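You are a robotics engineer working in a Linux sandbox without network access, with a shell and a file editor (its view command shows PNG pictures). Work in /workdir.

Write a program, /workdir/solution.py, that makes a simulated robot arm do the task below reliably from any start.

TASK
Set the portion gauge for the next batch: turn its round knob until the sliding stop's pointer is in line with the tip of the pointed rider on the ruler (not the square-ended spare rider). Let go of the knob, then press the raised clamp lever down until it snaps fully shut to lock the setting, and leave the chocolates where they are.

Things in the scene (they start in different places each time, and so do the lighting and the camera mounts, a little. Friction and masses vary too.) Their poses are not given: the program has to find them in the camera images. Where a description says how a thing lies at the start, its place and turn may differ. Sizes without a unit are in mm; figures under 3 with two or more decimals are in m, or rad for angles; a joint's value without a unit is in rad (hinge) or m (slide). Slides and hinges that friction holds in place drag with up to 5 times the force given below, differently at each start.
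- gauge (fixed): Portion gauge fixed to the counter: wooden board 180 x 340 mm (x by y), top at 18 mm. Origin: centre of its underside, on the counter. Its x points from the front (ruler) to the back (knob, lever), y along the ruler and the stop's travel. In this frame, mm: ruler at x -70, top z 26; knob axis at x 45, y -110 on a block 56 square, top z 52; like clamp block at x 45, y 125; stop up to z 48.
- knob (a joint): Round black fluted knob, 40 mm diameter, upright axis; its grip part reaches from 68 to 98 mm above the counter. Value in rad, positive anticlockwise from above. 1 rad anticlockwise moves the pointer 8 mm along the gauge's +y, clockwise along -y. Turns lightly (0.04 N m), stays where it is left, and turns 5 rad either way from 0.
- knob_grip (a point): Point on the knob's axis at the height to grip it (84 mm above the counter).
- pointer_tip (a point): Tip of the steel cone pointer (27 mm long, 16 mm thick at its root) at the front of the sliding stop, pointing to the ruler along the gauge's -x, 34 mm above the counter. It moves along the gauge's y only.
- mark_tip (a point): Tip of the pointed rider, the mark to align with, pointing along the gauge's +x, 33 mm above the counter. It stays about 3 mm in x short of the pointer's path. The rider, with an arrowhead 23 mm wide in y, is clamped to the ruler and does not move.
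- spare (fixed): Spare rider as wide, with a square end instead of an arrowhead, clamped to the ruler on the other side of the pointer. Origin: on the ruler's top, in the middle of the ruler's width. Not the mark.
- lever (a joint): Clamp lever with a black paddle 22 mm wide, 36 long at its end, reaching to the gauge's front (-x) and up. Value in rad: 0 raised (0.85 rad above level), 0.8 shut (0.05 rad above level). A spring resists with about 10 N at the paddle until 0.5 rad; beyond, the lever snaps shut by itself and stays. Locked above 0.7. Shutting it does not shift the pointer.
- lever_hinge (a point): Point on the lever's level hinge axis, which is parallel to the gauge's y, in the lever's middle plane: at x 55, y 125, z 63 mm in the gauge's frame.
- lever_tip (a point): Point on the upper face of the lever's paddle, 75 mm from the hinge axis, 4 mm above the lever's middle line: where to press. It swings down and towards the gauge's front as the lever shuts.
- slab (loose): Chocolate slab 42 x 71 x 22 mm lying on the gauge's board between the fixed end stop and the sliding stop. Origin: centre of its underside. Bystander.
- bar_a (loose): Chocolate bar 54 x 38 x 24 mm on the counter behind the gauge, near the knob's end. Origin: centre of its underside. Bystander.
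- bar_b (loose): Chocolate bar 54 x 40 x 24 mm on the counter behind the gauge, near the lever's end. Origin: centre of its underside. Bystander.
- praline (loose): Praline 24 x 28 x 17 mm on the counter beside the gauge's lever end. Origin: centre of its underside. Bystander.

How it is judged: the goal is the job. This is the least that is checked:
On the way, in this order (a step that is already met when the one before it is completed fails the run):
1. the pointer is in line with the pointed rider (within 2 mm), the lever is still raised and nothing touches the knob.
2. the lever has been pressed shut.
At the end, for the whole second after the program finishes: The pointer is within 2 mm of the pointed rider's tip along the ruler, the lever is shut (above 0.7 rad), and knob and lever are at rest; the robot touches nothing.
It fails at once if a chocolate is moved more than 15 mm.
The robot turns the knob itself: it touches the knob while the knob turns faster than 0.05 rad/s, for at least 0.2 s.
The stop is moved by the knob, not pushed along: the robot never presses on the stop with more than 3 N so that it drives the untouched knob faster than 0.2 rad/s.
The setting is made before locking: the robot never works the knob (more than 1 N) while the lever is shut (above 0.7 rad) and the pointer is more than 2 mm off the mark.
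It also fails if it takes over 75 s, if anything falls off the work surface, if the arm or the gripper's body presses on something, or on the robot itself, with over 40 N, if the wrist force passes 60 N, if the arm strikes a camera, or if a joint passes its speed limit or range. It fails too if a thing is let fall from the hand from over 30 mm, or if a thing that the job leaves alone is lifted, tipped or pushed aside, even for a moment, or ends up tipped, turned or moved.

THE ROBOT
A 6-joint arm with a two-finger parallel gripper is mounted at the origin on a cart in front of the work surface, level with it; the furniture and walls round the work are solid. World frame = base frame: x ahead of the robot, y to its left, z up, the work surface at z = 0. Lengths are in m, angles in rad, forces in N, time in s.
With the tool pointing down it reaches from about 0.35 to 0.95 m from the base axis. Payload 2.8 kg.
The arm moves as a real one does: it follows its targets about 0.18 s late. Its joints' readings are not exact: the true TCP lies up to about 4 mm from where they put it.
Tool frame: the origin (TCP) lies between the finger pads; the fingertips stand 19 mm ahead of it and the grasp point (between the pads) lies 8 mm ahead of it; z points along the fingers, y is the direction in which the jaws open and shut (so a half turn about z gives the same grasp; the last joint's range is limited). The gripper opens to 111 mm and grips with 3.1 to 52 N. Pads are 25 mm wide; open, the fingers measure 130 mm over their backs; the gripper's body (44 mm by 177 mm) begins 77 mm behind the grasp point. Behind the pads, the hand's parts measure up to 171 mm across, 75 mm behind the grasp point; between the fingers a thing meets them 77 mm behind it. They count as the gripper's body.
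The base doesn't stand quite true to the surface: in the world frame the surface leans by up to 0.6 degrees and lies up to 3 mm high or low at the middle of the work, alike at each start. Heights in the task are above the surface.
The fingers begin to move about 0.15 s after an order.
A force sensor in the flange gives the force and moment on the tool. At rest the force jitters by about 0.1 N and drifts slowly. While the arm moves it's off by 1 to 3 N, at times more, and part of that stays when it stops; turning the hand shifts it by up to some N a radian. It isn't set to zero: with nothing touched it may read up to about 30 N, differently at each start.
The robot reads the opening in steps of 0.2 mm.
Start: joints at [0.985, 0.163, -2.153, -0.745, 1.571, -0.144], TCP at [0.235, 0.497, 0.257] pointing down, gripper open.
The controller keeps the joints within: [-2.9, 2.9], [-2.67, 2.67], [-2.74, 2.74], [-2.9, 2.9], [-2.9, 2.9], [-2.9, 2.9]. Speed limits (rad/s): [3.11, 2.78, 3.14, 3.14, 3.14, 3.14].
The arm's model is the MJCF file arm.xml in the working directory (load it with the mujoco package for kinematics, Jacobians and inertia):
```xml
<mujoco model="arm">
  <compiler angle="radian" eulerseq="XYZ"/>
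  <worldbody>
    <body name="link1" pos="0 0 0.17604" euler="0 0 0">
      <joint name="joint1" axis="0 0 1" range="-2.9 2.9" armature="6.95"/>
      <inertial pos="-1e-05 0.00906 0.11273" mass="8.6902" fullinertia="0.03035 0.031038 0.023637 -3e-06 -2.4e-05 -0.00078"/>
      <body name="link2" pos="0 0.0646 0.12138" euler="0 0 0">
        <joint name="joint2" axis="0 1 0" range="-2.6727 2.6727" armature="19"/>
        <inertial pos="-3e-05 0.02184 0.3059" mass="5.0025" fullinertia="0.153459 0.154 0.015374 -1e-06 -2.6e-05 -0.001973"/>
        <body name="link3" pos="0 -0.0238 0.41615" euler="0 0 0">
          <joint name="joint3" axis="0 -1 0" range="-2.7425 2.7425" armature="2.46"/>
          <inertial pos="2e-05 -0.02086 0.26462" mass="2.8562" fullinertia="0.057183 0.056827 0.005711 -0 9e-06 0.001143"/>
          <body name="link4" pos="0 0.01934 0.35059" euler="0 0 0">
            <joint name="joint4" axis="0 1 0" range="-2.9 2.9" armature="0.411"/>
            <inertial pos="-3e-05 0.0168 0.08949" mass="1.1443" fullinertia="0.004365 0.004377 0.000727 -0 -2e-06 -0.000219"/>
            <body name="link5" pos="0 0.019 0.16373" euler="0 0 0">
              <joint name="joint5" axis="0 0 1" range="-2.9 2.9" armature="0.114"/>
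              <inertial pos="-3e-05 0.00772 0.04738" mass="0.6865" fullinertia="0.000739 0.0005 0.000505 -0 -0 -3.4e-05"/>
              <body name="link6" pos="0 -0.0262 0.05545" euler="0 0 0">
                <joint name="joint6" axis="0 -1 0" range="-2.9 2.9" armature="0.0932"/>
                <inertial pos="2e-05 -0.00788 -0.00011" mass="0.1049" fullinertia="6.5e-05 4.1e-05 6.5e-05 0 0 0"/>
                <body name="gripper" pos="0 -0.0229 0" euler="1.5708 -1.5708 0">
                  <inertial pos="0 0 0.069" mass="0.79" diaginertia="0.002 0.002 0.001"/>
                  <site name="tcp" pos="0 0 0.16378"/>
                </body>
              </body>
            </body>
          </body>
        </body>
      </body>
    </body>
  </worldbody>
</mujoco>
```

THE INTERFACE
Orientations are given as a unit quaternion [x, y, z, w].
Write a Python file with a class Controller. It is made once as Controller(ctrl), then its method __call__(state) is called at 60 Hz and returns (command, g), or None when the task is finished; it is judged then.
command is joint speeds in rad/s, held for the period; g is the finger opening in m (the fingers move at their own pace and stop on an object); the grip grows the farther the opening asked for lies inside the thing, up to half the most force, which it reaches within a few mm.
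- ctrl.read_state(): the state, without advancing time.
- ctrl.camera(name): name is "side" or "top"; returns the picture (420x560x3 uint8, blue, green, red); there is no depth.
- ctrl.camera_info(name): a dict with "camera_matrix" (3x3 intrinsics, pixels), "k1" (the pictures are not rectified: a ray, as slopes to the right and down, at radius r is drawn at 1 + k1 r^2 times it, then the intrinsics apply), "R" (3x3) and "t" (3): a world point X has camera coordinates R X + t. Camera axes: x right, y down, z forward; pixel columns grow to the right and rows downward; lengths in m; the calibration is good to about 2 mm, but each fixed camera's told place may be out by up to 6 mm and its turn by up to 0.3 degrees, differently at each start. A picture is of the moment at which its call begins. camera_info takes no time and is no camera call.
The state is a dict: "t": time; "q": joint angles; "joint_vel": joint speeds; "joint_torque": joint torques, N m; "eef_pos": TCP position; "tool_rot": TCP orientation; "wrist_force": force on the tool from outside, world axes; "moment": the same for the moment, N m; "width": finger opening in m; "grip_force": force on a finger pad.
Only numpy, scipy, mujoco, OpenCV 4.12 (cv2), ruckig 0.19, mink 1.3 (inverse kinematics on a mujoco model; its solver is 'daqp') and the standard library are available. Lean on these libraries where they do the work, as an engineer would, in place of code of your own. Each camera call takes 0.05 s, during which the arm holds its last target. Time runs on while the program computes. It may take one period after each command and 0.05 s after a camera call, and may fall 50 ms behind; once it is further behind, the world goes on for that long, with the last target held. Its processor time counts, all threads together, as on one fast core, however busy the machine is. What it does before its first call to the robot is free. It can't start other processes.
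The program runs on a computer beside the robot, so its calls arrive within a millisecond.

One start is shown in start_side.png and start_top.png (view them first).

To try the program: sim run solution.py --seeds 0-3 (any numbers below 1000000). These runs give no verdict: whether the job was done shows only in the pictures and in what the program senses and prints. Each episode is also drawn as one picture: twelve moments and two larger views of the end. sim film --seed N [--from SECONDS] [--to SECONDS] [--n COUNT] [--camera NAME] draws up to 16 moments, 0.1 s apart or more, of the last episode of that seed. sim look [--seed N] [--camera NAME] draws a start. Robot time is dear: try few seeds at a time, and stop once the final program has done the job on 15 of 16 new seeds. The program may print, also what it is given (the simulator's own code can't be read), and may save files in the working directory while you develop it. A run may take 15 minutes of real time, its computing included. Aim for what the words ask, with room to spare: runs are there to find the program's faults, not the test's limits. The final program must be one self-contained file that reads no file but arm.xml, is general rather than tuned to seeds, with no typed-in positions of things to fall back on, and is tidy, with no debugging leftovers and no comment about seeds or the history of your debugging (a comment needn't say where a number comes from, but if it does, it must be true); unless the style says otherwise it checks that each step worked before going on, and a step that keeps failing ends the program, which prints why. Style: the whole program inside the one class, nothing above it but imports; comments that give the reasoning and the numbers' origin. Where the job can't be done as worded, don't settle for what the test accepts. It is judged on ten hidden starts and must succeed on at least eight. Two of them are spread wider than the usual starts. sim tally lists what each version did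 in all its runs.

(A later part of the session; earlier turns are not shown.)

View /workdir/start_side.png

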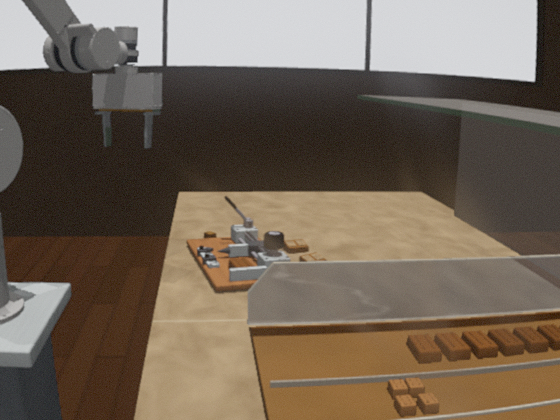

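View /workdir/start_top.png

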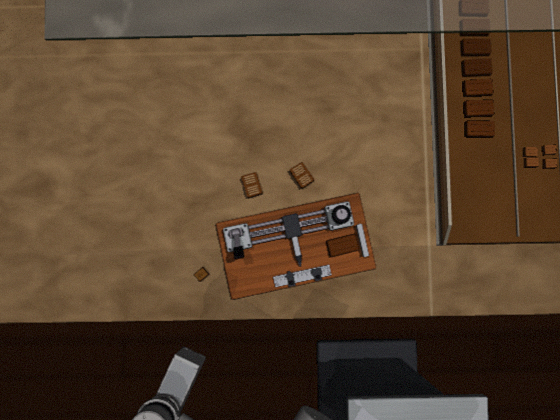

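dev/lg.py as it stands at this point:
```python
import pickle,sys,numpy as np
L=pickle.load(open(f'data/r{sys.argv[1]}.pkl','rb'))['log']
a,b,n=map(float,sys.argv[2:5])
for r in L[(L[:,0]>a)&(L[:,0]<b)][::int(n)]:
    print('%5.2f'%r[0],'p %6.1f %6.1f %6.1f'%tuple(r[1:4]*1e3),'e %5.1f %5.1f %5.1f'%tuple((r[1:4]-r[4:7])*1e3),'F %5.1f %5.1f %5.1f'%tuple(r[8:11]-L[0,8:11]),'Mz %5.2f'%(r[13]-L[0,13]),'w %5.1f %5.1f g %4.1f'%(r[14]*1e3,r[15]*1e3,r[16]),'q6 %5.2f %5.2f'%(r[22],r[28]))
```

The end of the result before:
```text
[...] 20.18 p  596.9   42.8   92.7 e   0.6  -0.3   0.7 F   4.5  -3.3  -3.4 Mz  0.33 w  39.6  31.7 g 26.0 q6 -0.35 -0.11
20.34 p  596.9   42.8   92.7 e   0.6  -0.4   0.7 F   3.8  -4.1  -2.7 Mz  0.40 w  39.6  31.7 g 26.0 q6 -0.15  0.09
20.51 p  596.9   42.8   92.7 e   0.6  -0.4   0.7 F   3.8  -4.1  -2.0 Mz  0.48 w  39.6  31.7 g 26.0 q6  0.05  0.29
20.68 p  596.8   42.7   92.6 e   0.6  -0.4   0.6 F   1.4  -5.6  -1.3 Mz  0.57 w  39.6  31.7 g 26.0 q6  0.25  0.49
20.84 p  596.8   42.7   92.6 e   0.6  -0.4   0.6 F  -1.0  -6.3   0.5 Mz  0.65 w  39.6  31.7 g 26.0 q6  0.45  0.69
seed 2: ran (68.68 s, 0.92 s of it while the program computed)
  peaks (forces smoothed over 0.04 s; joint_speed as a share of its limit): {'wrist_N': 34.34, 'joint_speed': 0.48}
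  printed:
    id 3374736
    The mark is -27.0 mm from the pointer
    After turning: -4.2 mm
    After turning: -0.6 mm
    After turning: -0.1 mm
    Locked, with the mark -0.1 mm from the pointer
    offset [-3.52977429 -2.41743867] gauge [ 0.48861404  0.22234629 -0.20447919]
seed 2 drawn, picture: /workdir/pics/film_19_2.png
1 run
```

```bash
cd /workdir; python - <<'E'
import pickle,numpy as np
L=pickle.load(open(f'data/r3374736.pkl','rb'))['log']; F=np.linalg.norm(L[:,8:11]-L[0,8:11],axis=1)
print([(round(t,1),round(f)) for t,f in zip(L[:,0],F) if f>14][::4])
E
python dev/lg.py 3009485 20.8 25 14; echo;  python dev/lg.py 3374736 8 21 10 | awk '$NF!="" && ($21>0)'; python dev/lg.py 3374736 29 46 15
```

```text
[(np.float64(16.1), 17), (np.float64(16.2), 33), (np.float64(21.6), 14), (np.float64(21.6), 15), (np.float64(21.7), 17), (np.float64(21.8), 17), (np.float64(21.8), 14), (np.float64(21.9), 15), (np.float64(22.0), 15), (np.float64(22.0), 15), (np.float64(22.1), 15), (np.float64(22.2), 15), (np.float64(22.2), 15), (np.float64(22.3), 15)]
20.81 p  596.8   42.7   92.6 e   0.6  -0.4   0.6 F  -0.3  -7.2  -0.8 Mz  0.62 w  39.6  31.7 g 26.0 q6  0.41  0.65
21.04 p  596.8   42.7   92.6 e   0.5  -0.4   0.6 F  -3.8  -6.5   3.6 Mz  0.71 w  39.6  31.7 g 26.0 q6  0.69  0.92
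21.27 p  596.8   42.7   92.6 e   0.5  -0.4   0.6 F  -6.3  -7.3   5.5 Mz  0.77 w  39.6  31.7 g 26.0 q6  0.93  1.02
21.51 p  596.7   42.7   92.6 e   0.5  -0.4   0.6 F  -5.7  -7.2   9.1 Mz  0.77 w  39.6  31.7 g 26.0 q6  1.01  1.02
21.74 p  596.7   42.7   92.6 e   0.5  -0.4   0.6 F  -6.2  -7.7   9.2 Mz  0.76 w  39.6  84.0 g 26.0 q6  1.02  1.02
21.98 p  596.8   43.1   92.6 e   0.5  -0.0   0.6 F   0.5   1.4   0.6 Mz  0.73 w  47.3  84.0 g  0.0 q6  1.02  1.02
22.21 p  596.8   43.1   92.5 e   0.5  -0.0   0.5 F   0.5   1.3   0.3 Mz  0.74 w  75.3  84.0 g  0.0 q6  1.02  1.02
22.44 p  596.8   43.1   92.5 e   0.5  -0.0  -3.6 F   0.5   1.7   0.1 Mz  0.74 w  83.9  84.0 g  0.0 q6  1.02  1.02
22.68 p  592.8   43.4   96.2 e  -3.5   0.2 -54.2 F   0.6   2.2  -1.9 Mz  0.75 w  84.1  84.0 g  0.0 q6  1.02  1.02
22.91 p  596.2   43.2  157.2 e  -0.1   0.0 -40.8 F   1.5   1.1   0.6 Mz  0.73 w  84.1  84.0 g  0.0 q6  1.02  1.02
23.14 p  597.6   43.1  197.4 e   1.3  -0.1  -2.6 F   0.4   1.3   0.9 Mz  0.73 w  84.1  84.0 g  0.0 q6  1.02  1.02
23.38 p  595.9   43.2  196.9 e  -0.3   0.0  -3.1 F   0.5   1.0   0.3 Mz  0.72 w  84.1  84.0 g  0.0 q6  1.02  1.02
23.61 p  596.5   43.2  199.6 e   8.6 -10.5  -1.7 F   0.9   1.2  -0.4 Mz  0.74 w  84.1  84.0 g  0.0 q6  1.02  0.99
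23.84 p  581.9   60.2  202.6 e  38.1 -48.8  -5.6 F   0.7   0.7   0.2 Mz  0.71 w  84.1  84.0 g  0.0 q6  0.95  0.81
24.07 p  537.7  117.9  211.1 e  44.5 -54.7  -5.2 F   0.8   2.9  -0.0 Mz  0.63 w  84.1  84.0 g  0.0 q6  0.78  0.64
24.31 p  488.8  182.0  220.6 e  46.3 -54.1  -3.6 F  -0.9  -0.5   0.5 Mz  0.52 w  84.1  84.0 g  0.0 q6  0.61  0.47
24.54 p  439.8  246.7  230.2 e  47.9 -53.0  -2.0 F  -1.2   2.3   0.1 Mz  0.42 w  84.1  84.0 g  0.0 q6  0.45  0.32
24.77 p  388.3  310.5  237.4 e  47.1 -52.8  -2.8 F  -0.7   2.7   0.8 Mz  0.30 w  84.1  84.0 g  0.0 q6  0.30  0.18

 8.01 p  510.7  105.5   92.1 e   0.4   0.0   0.1 F  -0.8  -0.7   0.7 Mz  0.02 w  63.9  61.4 g  0.0 q6 -0.00 -0.00
 8.18 p  510.7  105.5   92.1 e   0.4   0.0   0.1 F  -0.9  -1.0   0.5 Mz  0.01 w  62.0  59.4 g  0.0 q6 -0.00 -0.00
 8.34 p  510.7  105.5   92.1 e   0.4   0.0   0.1 F  -1.0  -0.8   0.6 Mz  0.02 w  59.8  57.4 g  0.0 q6 -0.00 -0.00
 8.51 p  510.7  105.5   92.1 e   0.4   0.0   0.1 F  -1.1  -1.0   0.3 Mz  0.02 w  57.8  55.4 g  0.0 q6 -0.00 -0.00
 8.68 p  510.7  105.5   92.1 e   0.4   0.0   0.1 F  -0.7  -0.7   0.7 Mz  0.02 w  55.8  53.4 g  0.0 q6 -0.00 -0.00
 8.84 p  510.7  105.5   92.1 e   0.4   0.0   0.1 F  -0.7  -0.8   0.9 Mz  0.01 w  53.9  51.4 g  0.0 q6 -0.00 -0.00
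 9.01 p  510.7  105.5   92.1 e   0.4   0.0   0.1 F  -0.9  -0.8   0.7 Mz  0.02 w  51.9  49.4 g  0.0 q6 -0.00 -0.00
 9.18 p  510.7  105.5   92.1 e   0.4   0.0   0.1 F  -0.7  -0.8   0.5 Mz  0.02 w  49.9  47.4 g  0.0 q6 -0.00 -0.00
 9.34 p  510.7  105.5   92.1 e   0.4   0.0   0.1 F  -0.8  -0.8   0.6 Mz  0.01 w  48.0  45.4 g  0.0 q6 -0.00 -0.00
 9.51 p  510.7  105.5   92.1 e   0.4   0.0   0.1 F  -0.6  -0.9   0.8 Mz  0.01 w  45.8  43.4 g  0.0 q6 -0.00 -0.00
 9.68 p  510.8  105.2   92.1 e   0.4  -0.3   0.1 F  -0.9  -6.5   1.1 Mz  0.04 w  44.0  84.0 g  3.0 q6 -0.00 -0.00
 9.84 p  510.8  104.8   92.1 e   0.4  -0.7   0.1 F  -1.4  -0.8   0.3 Mz  0.01 w  46.9  84.0 g  0.0 q6 -0.00 -0.00
10.01 p  510.8  104.8   92.1 e   0.5  -0.6   0.1 F  -1.1  -0.8  -0.0 Mz  0.01 w  66.1  84.0 g  0.0 q6 -0.00 -0.00
10.18 p  510.8  104.8   92.1 e   0.4   0.7   0.1 F  -1.0  -0.4  -0.0 Mz  0.02 w  82.6  84.0 g  0.0 q6 -0.00 -0.00
10.34 p  511.0  104.2   92.1 e   0.5   0.9   0.1 F  -1.0  -0.8   0.2 Mz  0.02 w  83.9  84.0 g  0.0 q6 -0.00 -0.01
10.51 p  510.4  103.2   91.7 e  -0.1  -0.1  -0.3 F  -0.9  -1.0  -0.1 Mz  0.02 w  84.1  84.0 g  0.0 q6 -0.00 -0.01
10.68 p  510.4  103.2   91.7 e  -0.0  -0.1  -0.3 F  -0.7  -0.8  -0.6 Mz  0.02 w  84.1  84.0 g  0.0 q6 -0.00 -0.01
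10.84 p  510.7  103.2   92.0 e   0.3  -0.1  -0.0 F  -0.8  -1.3  -0.4 Mz  0.03 w  84.1  84.0 g  0.0 q6 -0.01 -0.01
11.01 p  510.7  103.2   92.0 e   0.3  -0.0  -0.0 F  -0.6  -1.7   0.2 Mz  0.01 w  84.1  84.0 g  0.0 q6 -0.01 -0.09
11.18 p  510.7  103.2   92.0 e   0.3  -0.0  -0.0 F  -0.8  -0.7  -0.0 Mz  0.02 w  84.1  84.0 g  0.0 q6 -0.10 -0.32
11.34 p  510.7  103.2   92.0 e   0.3  -0.0  -0.0 F  -1.0  -0.7  -0.8 Mz  0.01 w  84.1  84.0 g  0.0 q6 -0.29 -0.57
11.51 p  510.7  103.2   92.0 e   0.3  -0.0  -0.0 F  -0.3  -0.4  -0.3 Mz  0.00 w  84.1  84.0 g  0.0 q6 -0.53 -0.82
11.68 p  510.7  103.2   92.0 e   0.3  -0.0  -0.0 F  -1.4  -1.2  -0.6 Mz -0.01 w  84.1  84.0 g  0.0 q6 -0.78 -1.07
11.84 p  510.7  103.2   92.0 e   0.3  -0.0  -0.0 F   0.6  -0.9  -0.3 Mz  0.00 w  84.1  84.0 g  0.0 q6 -1.03 -1.32
12.01 p  510.7  103.2   92.0 e   0.3  -0.0  -0.0 F   0.0  -0.6   0.5 Mz -0.01 w  84.1  84.0 g  0.0 q6 -1.28 -1.52
12.18 p  510.7  103.2   92.0 e   0.3  -0.0  -0.0 F   0.7   0.7  -0.7 Mz  0.01 w  84.1  84.0 g  0.0 q6 -1.48 -1.58
12.34 p  510.7  103.2   92.0 e   0.3  -0.0  -0.0 F   0.7  -0.1   0.1 Mz -0.00 w  84.1  84.0 g  0.0 q6 -1.56 -1.58
12.51 p  510.7  103.2   92.0 e   0.2  -0.0  -0.0 F   0.4  -0.1   0.1 Mz  0.00 w  84.1  84.0 g  0.0 q6 -1.57 -1.58
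12.68 p  510.7  103.2   92.0 e   0.3  -0.0  -0.0 F   0.2   0.0  -0.0 Mz -0.00 w  84.1  84.0 g  0.0 q6 -1.58 -1.58
12.84 p  510.7  103.2   92.0 e   0.3  -0.0  -0.0 F   0.6  -0.0  -0.1 Mz -0.01 w  84.1  83.4 g  0.0 q6 -1.58 -1.58
13.01 p  510.7  103.2   92.0 e   0.2  -0.0  -0.0 F   0.3   0.1  -0.1 Mz -0.01 w  83.7  81.4 g  0.0 q6 -1.58 -1.58
13.18 p  510.7  103.2   92.0 e   0.3  -0.0  -0.0 F   0.2  -0.2   0.1 Mz -0.00 w  81.9  79.4 g  0.0 q6 -1.58 -1.58
13.34 p  510.7  103.2   92.0 e   0.3  -0.0  -0.0 F   0.2  -0.3   0.2 Mz -0.01 w  79.9  77.4 g  0.0 q6 -1.58 -1.58
13.51 p  510.7  103.2   92.0 e   0.3  -0.0  -0.0 F   0.2   0.1   0.2 Mz -0.00 w  78.0  75.4 g  0.0 q6 -1.58 -1.58
13.68 p  510.7  103.2   92.0 e   0.3  -0.0  -0.0 F   0.2  -0.1   0.2 Mz -0.01 w  75.8  73.4 g  0.0 q6 -1.58 -1.58
13.84 p  510.7  103.2   92.0 e   0.3  -0.0  -0.0 F   0.1   0.1  -0.0 Mz -0.01 w  73.8  71.4 g  0.0 q6 -1.58 -1.58
14.01 p  511.0  103.2   92.7 e   0.5  -0.0   0.7 F  -0.2  -0.1  -0.5 Mz -0.01 w  71.8  69.4 g  0.0 q6 -1.58 -1.58
14.18 p  511.0  103.2   92.8 e   0.6  -0.0   0.8 F  -0.0   0.3  -0.3 Mz -0.01 w  69.9  67.4 g  0.0 q6 -1.58 -1.58
14.34 p  511.0  103.2   92.8 e   0.6  -0.0   0.8 F   0.2   0.5  -0.7 Mz -0.00 w  67.9  65.4 g  0.0 q6 -1.58 -1.58
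14.51 p  511.0  103.2   92.8 e   0.6  -0.0   0.8 F   0.1   0.3  -0.5 Mz -0.00 w  65.9  63.4 g  0.0 q6 -1.58 -1.58
14.68 p  511.0  103.2   92.8 e   0.6  -0.0   0.8 F   0.1   0.4  -0.8 Mz -0.01 w  63.9  61.4 g  0.0 q6 -1.58 -1.58
14.84 p  511.0  103.2   92.8 e   0.6  -0.0   0.8 F   0.2   0.1  -0.5 Mz  0.00 w  62.0  59.4 g  0.0 q6 -1.58 -1.58
15.01 p  511.0  103.2   92.8 e   0.6  -0.0   0.8 F   0.3   0.4  -0.4 Mz -0.00 w  59.8  57.4 g  0.0 q6 -1.58 -1.58
15.18 p  511.0  103.2   92.8 e   0.6  -0.0   0.8 F   0.1   0.5  -0.8 Mz  0.00 w  57.8  55.4 g  0.0 q6 -1.58 -1.58
15.34 p  511.0  103.2   92.8 e   0.6  -0.0   0.8 F   0.2   0.2  -0.5 Mz -0.00 w  55.8  53.4 g  0.0 q6 -1.58 -1.58
15.51 p  511.0  103.2   92.8 e   0.6  -0.0   0.8 F   0.0   0.5  -0.3 Mz  0.01 w  53.9  51.4 g  0.0 q6 -1.58 -1.58
15.68 p  511.0  103.2   92.8 e   0.6  -0.0   0.8 F   0.3   0.5  -0.3 Mz -0.00 w  51.9  49.4 g  0.0 q6 -1.58 -1.58
15.84 p  511.0  103.2   92.8 e   0.6  -0.0   0.8 F   0.1   0.2  -0.3 Mz -0.00 w  49.9  47.4 g  0.0 q6 -1.58 -1.58
16.01 p  511.0  103.2   92.8 e   0.6  -0.0   0.8 F   0.1   0.3  -0.3 Mz -0.00 w  48.0  45.4 g  0.0 q6 -1.58 -1.58
16.18 p  510.8  103.2   92.7 e   0.3  -0.0   0.7 F -27.4  -1.5  18.8 Mz  0.01 w  46.2  84.0 g 13.8 q6 -1.58 -1.58
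16.34 p  511.1  103.2   92.8 e   0.6  -0.0   0.8 F   0.5  -0.0  -0.1 Mz  0.01 w  57.2  84.0 g  0.0 q6 -1.58 -1.58
16.51 p  511.0  103.2   92.8 e   1.4   0.0   0.8 F   0.5   0.3  -0.3 Mz  0.00 w  77.3  84.0 g  0.0 q6 -1.58 -1.58
16.68 p  511.0  103.2   92.8 e   3.7   0.1   0.8 F   0.2   0.1  -0.3 Mz -0.00 w  83.9  84.0 g  0.0 q6 -1.58 -1.58
16.84 p  508.6  103.1   92.1 e   1.8   0.0   0.1 F  -0.2  -0.0  -0.3 Mz -0.00 w  84.1  84.0 g  0.0 q6 -1.58 -1.58
17.01 p  507.6  103.1   92.5 e   0.8   0.0   0.5 F   0.3   0.1  -0.3 Mz  0.01 w  84.1  84.0 g  0.0 q6 -1.58 -1.58
17.18 p  507.5  103.1   92.6 e   0.7   0.0   0.6 F   0.1  -0.2  -0.4 Mz -0.00 w  84.1  84.0 g  0.0 q6 -1.58 -1.58
17.34 p  507.4  103.1   92.6 e   0.6  -0.0   0.6 F   0.1   0.1  -0.1 Mz -0.00 w  84.1  48.0 g  0.0 q6 -1.58 -1.58
17.51 p  507.4  103.1   92.7 e   0.6  -0.0   0.7 F   0.3   0.0  -0.5 Mz -0.00 w  72.7  48.0 g  0.0 q6 -1.58 -1.58
17.68 p  507.4  103.2   92.7 e   0.6   0.1   0.7 F   0.5  -0.0  -0.5 Mz -0.00 w  52.6  48.0 g  0.0 q6 -1.58 -1.58
17.84 p  507.4  103.2   92.7 e   0.6   0.1   0.7 F   0.3   0.1  -0.3 Mz  0.00 w  48.2  47.3 g  0.0 q6 -1.58 -1.58
18.01 p  507.4  103.2   92.7 e   0.6   0.1   0.7 F   0.2  -0.0  -0.4 Mz -0.00 w  47.7  44.0 g  0.0 q6 -1.58 -1.58
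18.18 p  507.4  103.2   92.7 e   0.6   0.1   0.7 F   0.4  -0.3  -0.3 Mz -0.00 w  44.7  40.7 g  0.0 q6 -1.58 -1.58
18.34 p  507.4  103.2   92.7 e   0.6   0.1   0.7 F   0.6   0.1  -0.5 Mz  0.00 w  41.4  37.3 g  0.0 q6 -1.58 -1.58
18.51 p  507.3  103.2   92.6 e   0.5   0.1   0.6 F  -1.9  -0.0   4.2 Mz  0.01 w  39.6  34.0 g 26.0 q6 -1.58 -1.58
18.68 p  507.3  103.2   92.6 e   0.5   0.1   0.6 F  -2.0  -0.3   4.7 Mz  0.01 w  39.6  31.7 g 26.0 q6 -1.58 -1.58
18.84 p  507.3  103.2   92.6 e   0.5   0.1   0.6 F  -1.8  -0.1   4.5 Mz  0.00 w  39.6  31.7 g 26.0 q6 -1.58 -1.58
19.01 p  507.3  103.2   92.6 e   0.5   0.1   0.6 F  -2.0  -0.1   4.6 Mz  0.00 w  39.6  31.7 g 26.0 q6 -1.58 -1.58
19.18 p  507.3  103.2   92.6 e   0.5   0.1   0.6 F  -2.3   0.1   4.8 Mz  0.01 w  39.6  31.7 g 26.0 q6 -1.58 -1.56
19.34 p  507.3  103.2   92.6 e   0.5   0.1   0.6 F  -1.3  -0.4   4.6 Mz  0.05 w  39.6  31.7 g 26.0 q6 -1.55 -1.42
19.51 p  507.3  103.2   92.7 e   0.5   0.1   0.7 F   0.3  -0.5   2.9 Mz  0.04 w  39.6  31.7 g 26.0 q6 -1.44 -1.23
19.68 p  507.3  103.2   92.7 e   0.5   0.1   0.7 F   3.1  -0.9   1.2 Mz  0.06 w  39.6  31.7 g 26.0 q6 -1.25 -1.03
19.84 p  507.4  103.2   92.7 e   0.6   0.1   0.7 F   3.6  -2.5  -3.2 Mz  0.05 w  39.6  31.7 g 26.0 q6 -1.06 -0.83
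20.01 p  507.4  103.1   92.7 e   0.6   0.1   0.7 F   6.0  -4.2  -5.1 Mz  0.04 w  39.6  31.7 g 26.0 q6 -0.86 -0.63
20.18 p  507.4  103.1   92.7 e   0.6   0.0   0.7 F   8.7  -4.4  -6.9 Mz  0.06 w  39.6  31.7 g 26.0 q6 -0.66 -0.43
20.34 p  507.5  103.0   92.7 e   0.6  -0.0   0.7 F   9.5  -7.2  -7.1 Mz  0.07 w  39.6  31.7 g 26.0 q6 -0.46 -0.23
20.51 p  507.5  103.0   92.7 e   0.6  -0.1   0.7 F   7.7  -7.0  -7.5 Mz  0.06 w  39.6  31.7 g 25.9 q6 -0.26 -0.03
20.68 p  507.5  102.9   92.7 e   0.6  -0.2   0.7 F   8.1  -6.7  -6.2 Mz  0.08 w  39.6  31.7 g 25.9 q6 -0.06  0.17
20.84 p  507.4  102.8   92.7 e   0.6  -0.2   0.7 F   6.0  -8.4  -5.2 Mz  0.08 w  39.6  31.7 g 25.9 q6  0.14  0.37
29.01 p  508.4  103.4  199.7 e   1.6   0.3  10.2 F  -0.3  -0.9   0.1 Mz  0.01 w  84.1  84.0 g  0.0 q6 -0.38 -0.38
29.26 p  509.8  103.3  188.0 e   2.9   0.2  13.5 F  -0.8  -0.8   0.5 Mz  0.01 w  84.1  84.0 g  0.0 q6 -0.38 -0.38
29.51 p  507.9  103.2  171.4 e   1.1   0.1  11.9 F  -0.4  -0.6   0.6 Mz  0.01 w  84.1  84.0 g  0.0 q6 -0.38 -0.38
29.76 p  507.5  103.2  156.4 e   0.7   0.1  11.9 F  -1.9  -0.7  -0.1 Mz -0.00 w  84.1  84.0 g  0.0 q6 -0.38 -0.38
30.01 p  507.4  103.2  141.3 e   0.6   0.1  11.8 F  -0.9  -1.0   0.0 Mz  0.01 w  84.1  84.0 g  0.0 q6 -0.38 -0.38
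30.26 p  507.4  103.2  126.3 e   0.6   0.1  11.8 F  -0.4  -1.0   0.3 Mz  0.00 w  84.1  84.0 g  0.0 q6 -0.38 -0.38
30.51 p  507.4  103.2  111.3 e   0.6   0.1  11.7 F  -0.9  -1.0  -0.4 Mz  0.00 w  84.1  84.0 g  0.0 q6 -0.38 -0.38
30.76 p  507.1  103.0   96.9 e   0.3  -0.1   4.8 F  -0.2  -0.3   0.2 Mz  0.02 w  84.1  84.0 g  0.0 q6 -0.38 -0.38
31.01 p  507.3  103.0   92.6 e   0.4  -0.1   0.6 F  -0.7  -1.3   0.5 Mz  0.00 w  84.1  84.0 g  0.0 q6 -0.38 -0.38
31.26 p  507.5  103.0   92.8 e   0.7  -0.1   0.8 F  -0.5  -1.3   0.1 Mz  0.00 w  84.1  48.0 g  0.0 q6 -0.38 -0.38
31.51 p  507.5  103.0   92.8 e   0.7  -0.1   0.8 F  -0.5  -1.1   0.3 Mz  0.01 w  74.5  48.0 g  0.0 q6 -0.38 -0.38
31.76 p  507.5  103.0   92.8 e   0.7  -0.1   0.8 F  -0.4  -1.0   0.0 Mz  0.00 w  49.1  48.0 g  0.0 q6 -0.38 -0.38
32.01 p  507.5  103.0   92.7 e   0.7  -0.1   0.7 F  -0.6  -0.9   0.2 Mz  0.01 w  48.0  44.3 g  0.0 q6 -0.38 -0.38
32.26 p  507.2  103.0   92.1 e   0.4  -0.1   0.1 F  -0.6  -0.8  -0.2 Mz  0.02 w  43.4  39.3 g  0.0 q6 -0.38 -0.38
32.51 p  507.2  102.9   92.1 e   0.4  -0.2   0.1 F   0.6  -3.8  -0.6 Mz  0.01 w  39.6  34.3 g 26.0 q6 -0.38 -0.38
32.76 p  507.2  102.9   92.1 e   0.4  -0.1   0.1 F   0.6  -3.6  -0.2 Mz  0.02 w  39.6  31.7 g 26.0 q6 -0.38 -0.38
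33.01 p  507.2  102.9   92.1 e   0.4  -0.2   0.1 F   0.8  -4.2  -0.6 Mz  0.01 w  39.6  31.7 g 26.0 q6 -0.38 -0.38
33.26 p  507.2  102.9   92.1 e   0.4  -0.2   0.1 F   0.7  -3.6  -0.1 Mz  0.05 w  39.6  31.7 g 26.0 q6 -0.38 -0.32
33.51 p  507.2  102.9   92.1 e   0.4  -0.2   0.1 F   0.9  -3.8   0.4 Mz  0.06 w  39.6  31.7 g 26.0 q6 -0.25 -0.05
33.76 p  507.2  102.9   92.1 e   0.4  -0.2   0.1 F  -0.0  -4.8   0.2 Mz  0.06 w  39.6  31.7 g 26.0 q6 -0.02  0.07
34.01 p  507.2  102.9   92.1 e   0.4  -0.2   0.1 F   0.3  -4.7  -0.2 Mz  0.07 w  39.6  31.7 g 26.0 q6  0.06  0.07
34.26 p  507.2  102.9   92.1 e   0.4  -0.2   0.1 F   0.5  -4.4  -0.3 Mz  0.07 w  39.6  84.0 g 26.0 q6  0.07  0.07
34.51 p  507.2  103.5   92.1 e   0.4   0.4   0.1 F  -0.2  -1.0  -0.1 Mz  0.04 w  53.0  84.0 g  0.0 q6  0.07  0.07
34.76 p  507.2  103.5   92.1 e   0.4   0.4   0.1 F  -0.4  -0.9  -0.6 Mz  0.03 w  81.7  84.0 g  0.0 q6  0.07  0.07
35.01 p  507.2  103.5   92.2 e   0.4   0.4 -16.6 F  -0.7  -1.1  -1.5 Mz  0.03 w  84.1  84.0 g  0.0 q6  0.07  0.07
35.26 p  501.3  103.2  117.8 e  -5.5   0.1 -60.6 F  -0.7  -1.7  -1.5 Mz  0.03 w  84.1  84.0 g  0.0 q6  0.07  0.07
35.51 p  505.5  103.4  186.2 e  -1.3   0.3 -13.8 F  -1.7  -0.8   0.3 Mz  0.03 w  84.1  84.0 g  0.0 q6  0.07  0.07
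35.76 p  505.1  103.1  197.8 e  -1.7   0.1  -2.2 F  -0.4  -0.9  -0.8 Mz  0.03 w  84.1  84.0 g  0.0 q6  0.07  0.07
36.01 p  506.4  103.1  198.6 e   1.2  -2.2  -1.8 F  -0.4  -0.6  -0.2 Mz  0.03 w  84.1  84.0 g  0.0 q6  0.07  0.07
36.26 p  504.0  110.2  203.2 e  31.8 -42.9  -4.0 F  -0.5  -1.9  -0.1 Mz  0.02 w  84.1  84.0 g  0.0 q6  0.06  0.03
36.51 p  465.4  168.6  212.8 e  42.6 -56.1  -4.8 F  -1.5  -1.6   0.1 Mz  0.01 w  84.1  84.0 g  0.0 q6  0.02 -0.01
36.76 p  417.1  240.5  224.0 e  43.6 -55.6  -3.9 F  -1.6  -0.5  -0.4 Mz  0.01 w  84.1  84.0 g  0.0 q6 -0.02 -0.04
37.01 p  363.8  310.3  230.1 e  39.6 -57.3  -8.1 F  -0.1   0.3  -0.2 Mz  0.00 w  84.1  84.0 g  0.0 q6 -0.04 -0.07
37.26 p  315.6  382.3  244.9 e  40.8 -56.8  -3.6 F   0.9  -0.7   0.4 Mz  0.01 w  84.1  84.0 g  0.0 q6 -0.07 -0.10
37.51 p  267.2  452.7  255.5 e  29.3 -39.9  -0.7 F   0.0   0.8   0.3 Mz -0.01 w  84.1  84.0 g  0.0 q6 -0.11 -0.14
37.76 p  238.9  491.6  259.3 e   4.0  -5.2   2.4 F   0.4   0.0  -0.3 Mz -0.00 w  84.1  84.0 g  0.0 q6 -0.14 -0.14
38.01 p  236.2  496.0  258.4 e   1.3  -0.8   1.5 F  -0.1  -0.5   0.6 Mz -0.01 w  84.1  84.0 g  0.0 q6 -0.14 -0.14
38.56 p  235.3  497.1  257.5 e  -9.1  13.9   2.6 F  -0.1  -0.3  -0.0 Mz -0.01 w  84.1  84.0 g  0.0 q6 -0.14 -0.14
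38.81 p  252.1  470.4  248.9 e -37.2  52.2   3.4 F   0.0   0.5  -2.0 Mz  0.00 w  84.1  84.0 g  0.0 q6 -0.14 -0.14
39.06 p  299.7  404.5  241.8 e -38.9  57.8   6.6 F  -1.7  -2.3   0.6 Mz -0.01 w  84.1  84.0 g  0.0 q6 -0.14 -0.15
39.31 p  349.6  333.5  231.8 e -38.3  58.3   6.9 F  -0.3  -1.3   0.1 Mz -0.01 w  84.1  84.0 g  0.0 q6 -0.16 -0.18
39.56 p  400.2  262.5  226.1 e -37.1  58.9  11.6 F  -1.1   0.2  -0.7 Mz -0.00 w  84.1  84.0 g  0.0 q6 -0.18 -0.19
39.81 p  445.3  189.9  211.4 e -40.7  56.7   7.1 F  -0.5  -0.0   1.5 Mz  0.01 w  84.1  84.0 g  0.0 q6 -0.19 -0.19
40.06 p  489.4  125.9  201.3 e -17.3  22.7   1.3 F  -1.0  -1.7   0.2 Mz  0.01 w  84.1  84.0 g  0.0 q6 -0.19 -0.19
40.31 p  504.5  105.6  199.7 e  -2.4   2.5  -0.3 F  -0.1  -0.1  -0.4 Mz  0.02 w  84.1  84.0 g  0.0 q6 -0.19 -0.19
40.56 p  506.7  104.0  201.3 e  -0.1   0.9   1.4 F  -1.3  -0.9  -0.5 Mz  0.00 w  84.1  84.0 g  0.0 q6 -0.19 -0.19
40.81 p  507.7  103.3  200.1 e   0.9   0.2   7.7 F  -1.4  -0.1  -0.2 Mz  0.01 w  84.1  84.0 g  0.0 q6 -0.19 -0.19
41.06 p  510.7  103.2  192.0 e   3.9   0.2  14.5 F  -0.8  -1.1  -0.1 Mz  0.01 w  84.1  84.0 g  0.0 q6 -0.19 -0.19
41.31 p  508.0  103.1  174.5 e   1.2   0.0  12.0 F  -0.9  -1.0   0.0 Mz  0.00 w  84.1  84.0 g  0.0 q6 -0.19 -0.19
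41.56 p  507.6  103.1  159.4 e   0.8  -0.0  11.9 F  -0.4  -2.1   0.2 Mz  0.02 w  84.1  84.0 g  0.0 q6 -0.19 -0.19
41.81 p  507.4  103.1  144.3 e   0.6  -0.0  11.8 F  -0.7  -1.6  -0.7 Mz  0.02 w  84.1  84.0 g  0.0 q6 -0.19 -0.19
42.06 p  507.4  103.1  129.3 e   0.6  -0.0  11.8 F  -0.9  -0.4   0.4 Mz  0.02 w  84.1  84.0 g  0.0 q6 -0.19 -0.19
42.31 p  507.4  103.1  114.3 e   0.6  -0.0  11.8 F  -0.7  -0.8   1.2 Mz  0.01 w  84.1  84.0 g  0.0 q6 -0.19 -0.19
42.56 p  507.2  103.1   99.5 e   0.4  -0.0   7.0 F  -0.3  -1.0   1.1 Mz  0.02 w  84.1  84.0 g  0.0 q6 -0.19 -0.19
42.81 p  507.0  103.1   92.4 e   0.2  -0.0   0.4 F  -1.3  -1.0  -0.3 Mz  0.01 w  84.1  84.0 g  0.0 q6 -0.19 -0.19
43.06 p  507.5  103.1   92.8 e   0.7  -0.0   0.8 F  -1.4  -1.2   0.1 Mz -0.00 w  84.1  84.0 g  0.0 q6 -0.19 -0.19
43.31 p  507.5  103.1   92.8 e   0.7  -0.0   0.8 F  -1.5  -1.3  -0.3 Mz -0.00 w  79.9  48.0 g  0.0 q6 -0.19 -0.19
43.56 p  507.5  103.1   92.8 e   0.7  -0.0   0.8 F  -1.6  -1.4  -0.1 Mz  0.00 w  51.2  48.0 g  0.0 q6 -0.19 -0.19
43.81 p  507.5  103.1   92.8 e   0.7  -0.0   0.8 F  -1.3  -1.3   0.1 Mz -0.00 w  48.0  45.3 g  0.0 q6 -0.19 -0.19
44.06 p  507.2  103.1   92.1 e   0.4  -0.0   0.1 F  -1.3  -1.2  -0.3 Mz  0.00 w  44.5  40.3 g  0.0 q6 -0.19 -0.19
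44.31 p  507.2  103.0   92.1 e   0.4  -0.1   0.1 F  -0.3  -5.6  -0.3 Mz  0.00 w  39.6  35.3 g 26.0 q6 -0.19 -0.19
44.56 p  507.2  103.0   92.1 e   0.4  -0.1   0.1 F  -0.5  -5.8  -0.7 Mz  0.01 w  39.6  31.7 g 26.0 q6 -0.19 -0.19
44.81 p  507.2  103.0   92.1 e   0.4  -0.1   0.1 F  -0.3  -5.4  -0.4 Mz  0.00 w  39.6  31.7 g 26.0 q6 -0.19 -0.19
45.06 p  507.2  103.0   92.1 e   0.4  -0.1   0.1 F   0.1  -5.5  -0.6 Mz  0.02 w  39.6  31.7 g 26.0 q6 -0.19 -0.17
45.31 p  507.2  103.0   92.1 e   0.4  -0.1   0.1 F  -0.2  -5.1  -0.0 Mz  0.05 w  39.6  31.7 g 26.0 q6 -0.15 -0.12
45.56 p  507.2  103.0   92.1 e   0.4  -0.1   0.1 F   0.4  -5.4   0.2 Mz  0.05 w  39.6  31.7 g 26.0 q6 -0.12 -0.12
45.81 p  507.2  102.9   92.1 e   0.4  -0.1   0.1 F   0.6  -5.2   0.0 Mz  0.06 w  39.6  84.0 g 26.0 q6 -0.12 -0.12
```

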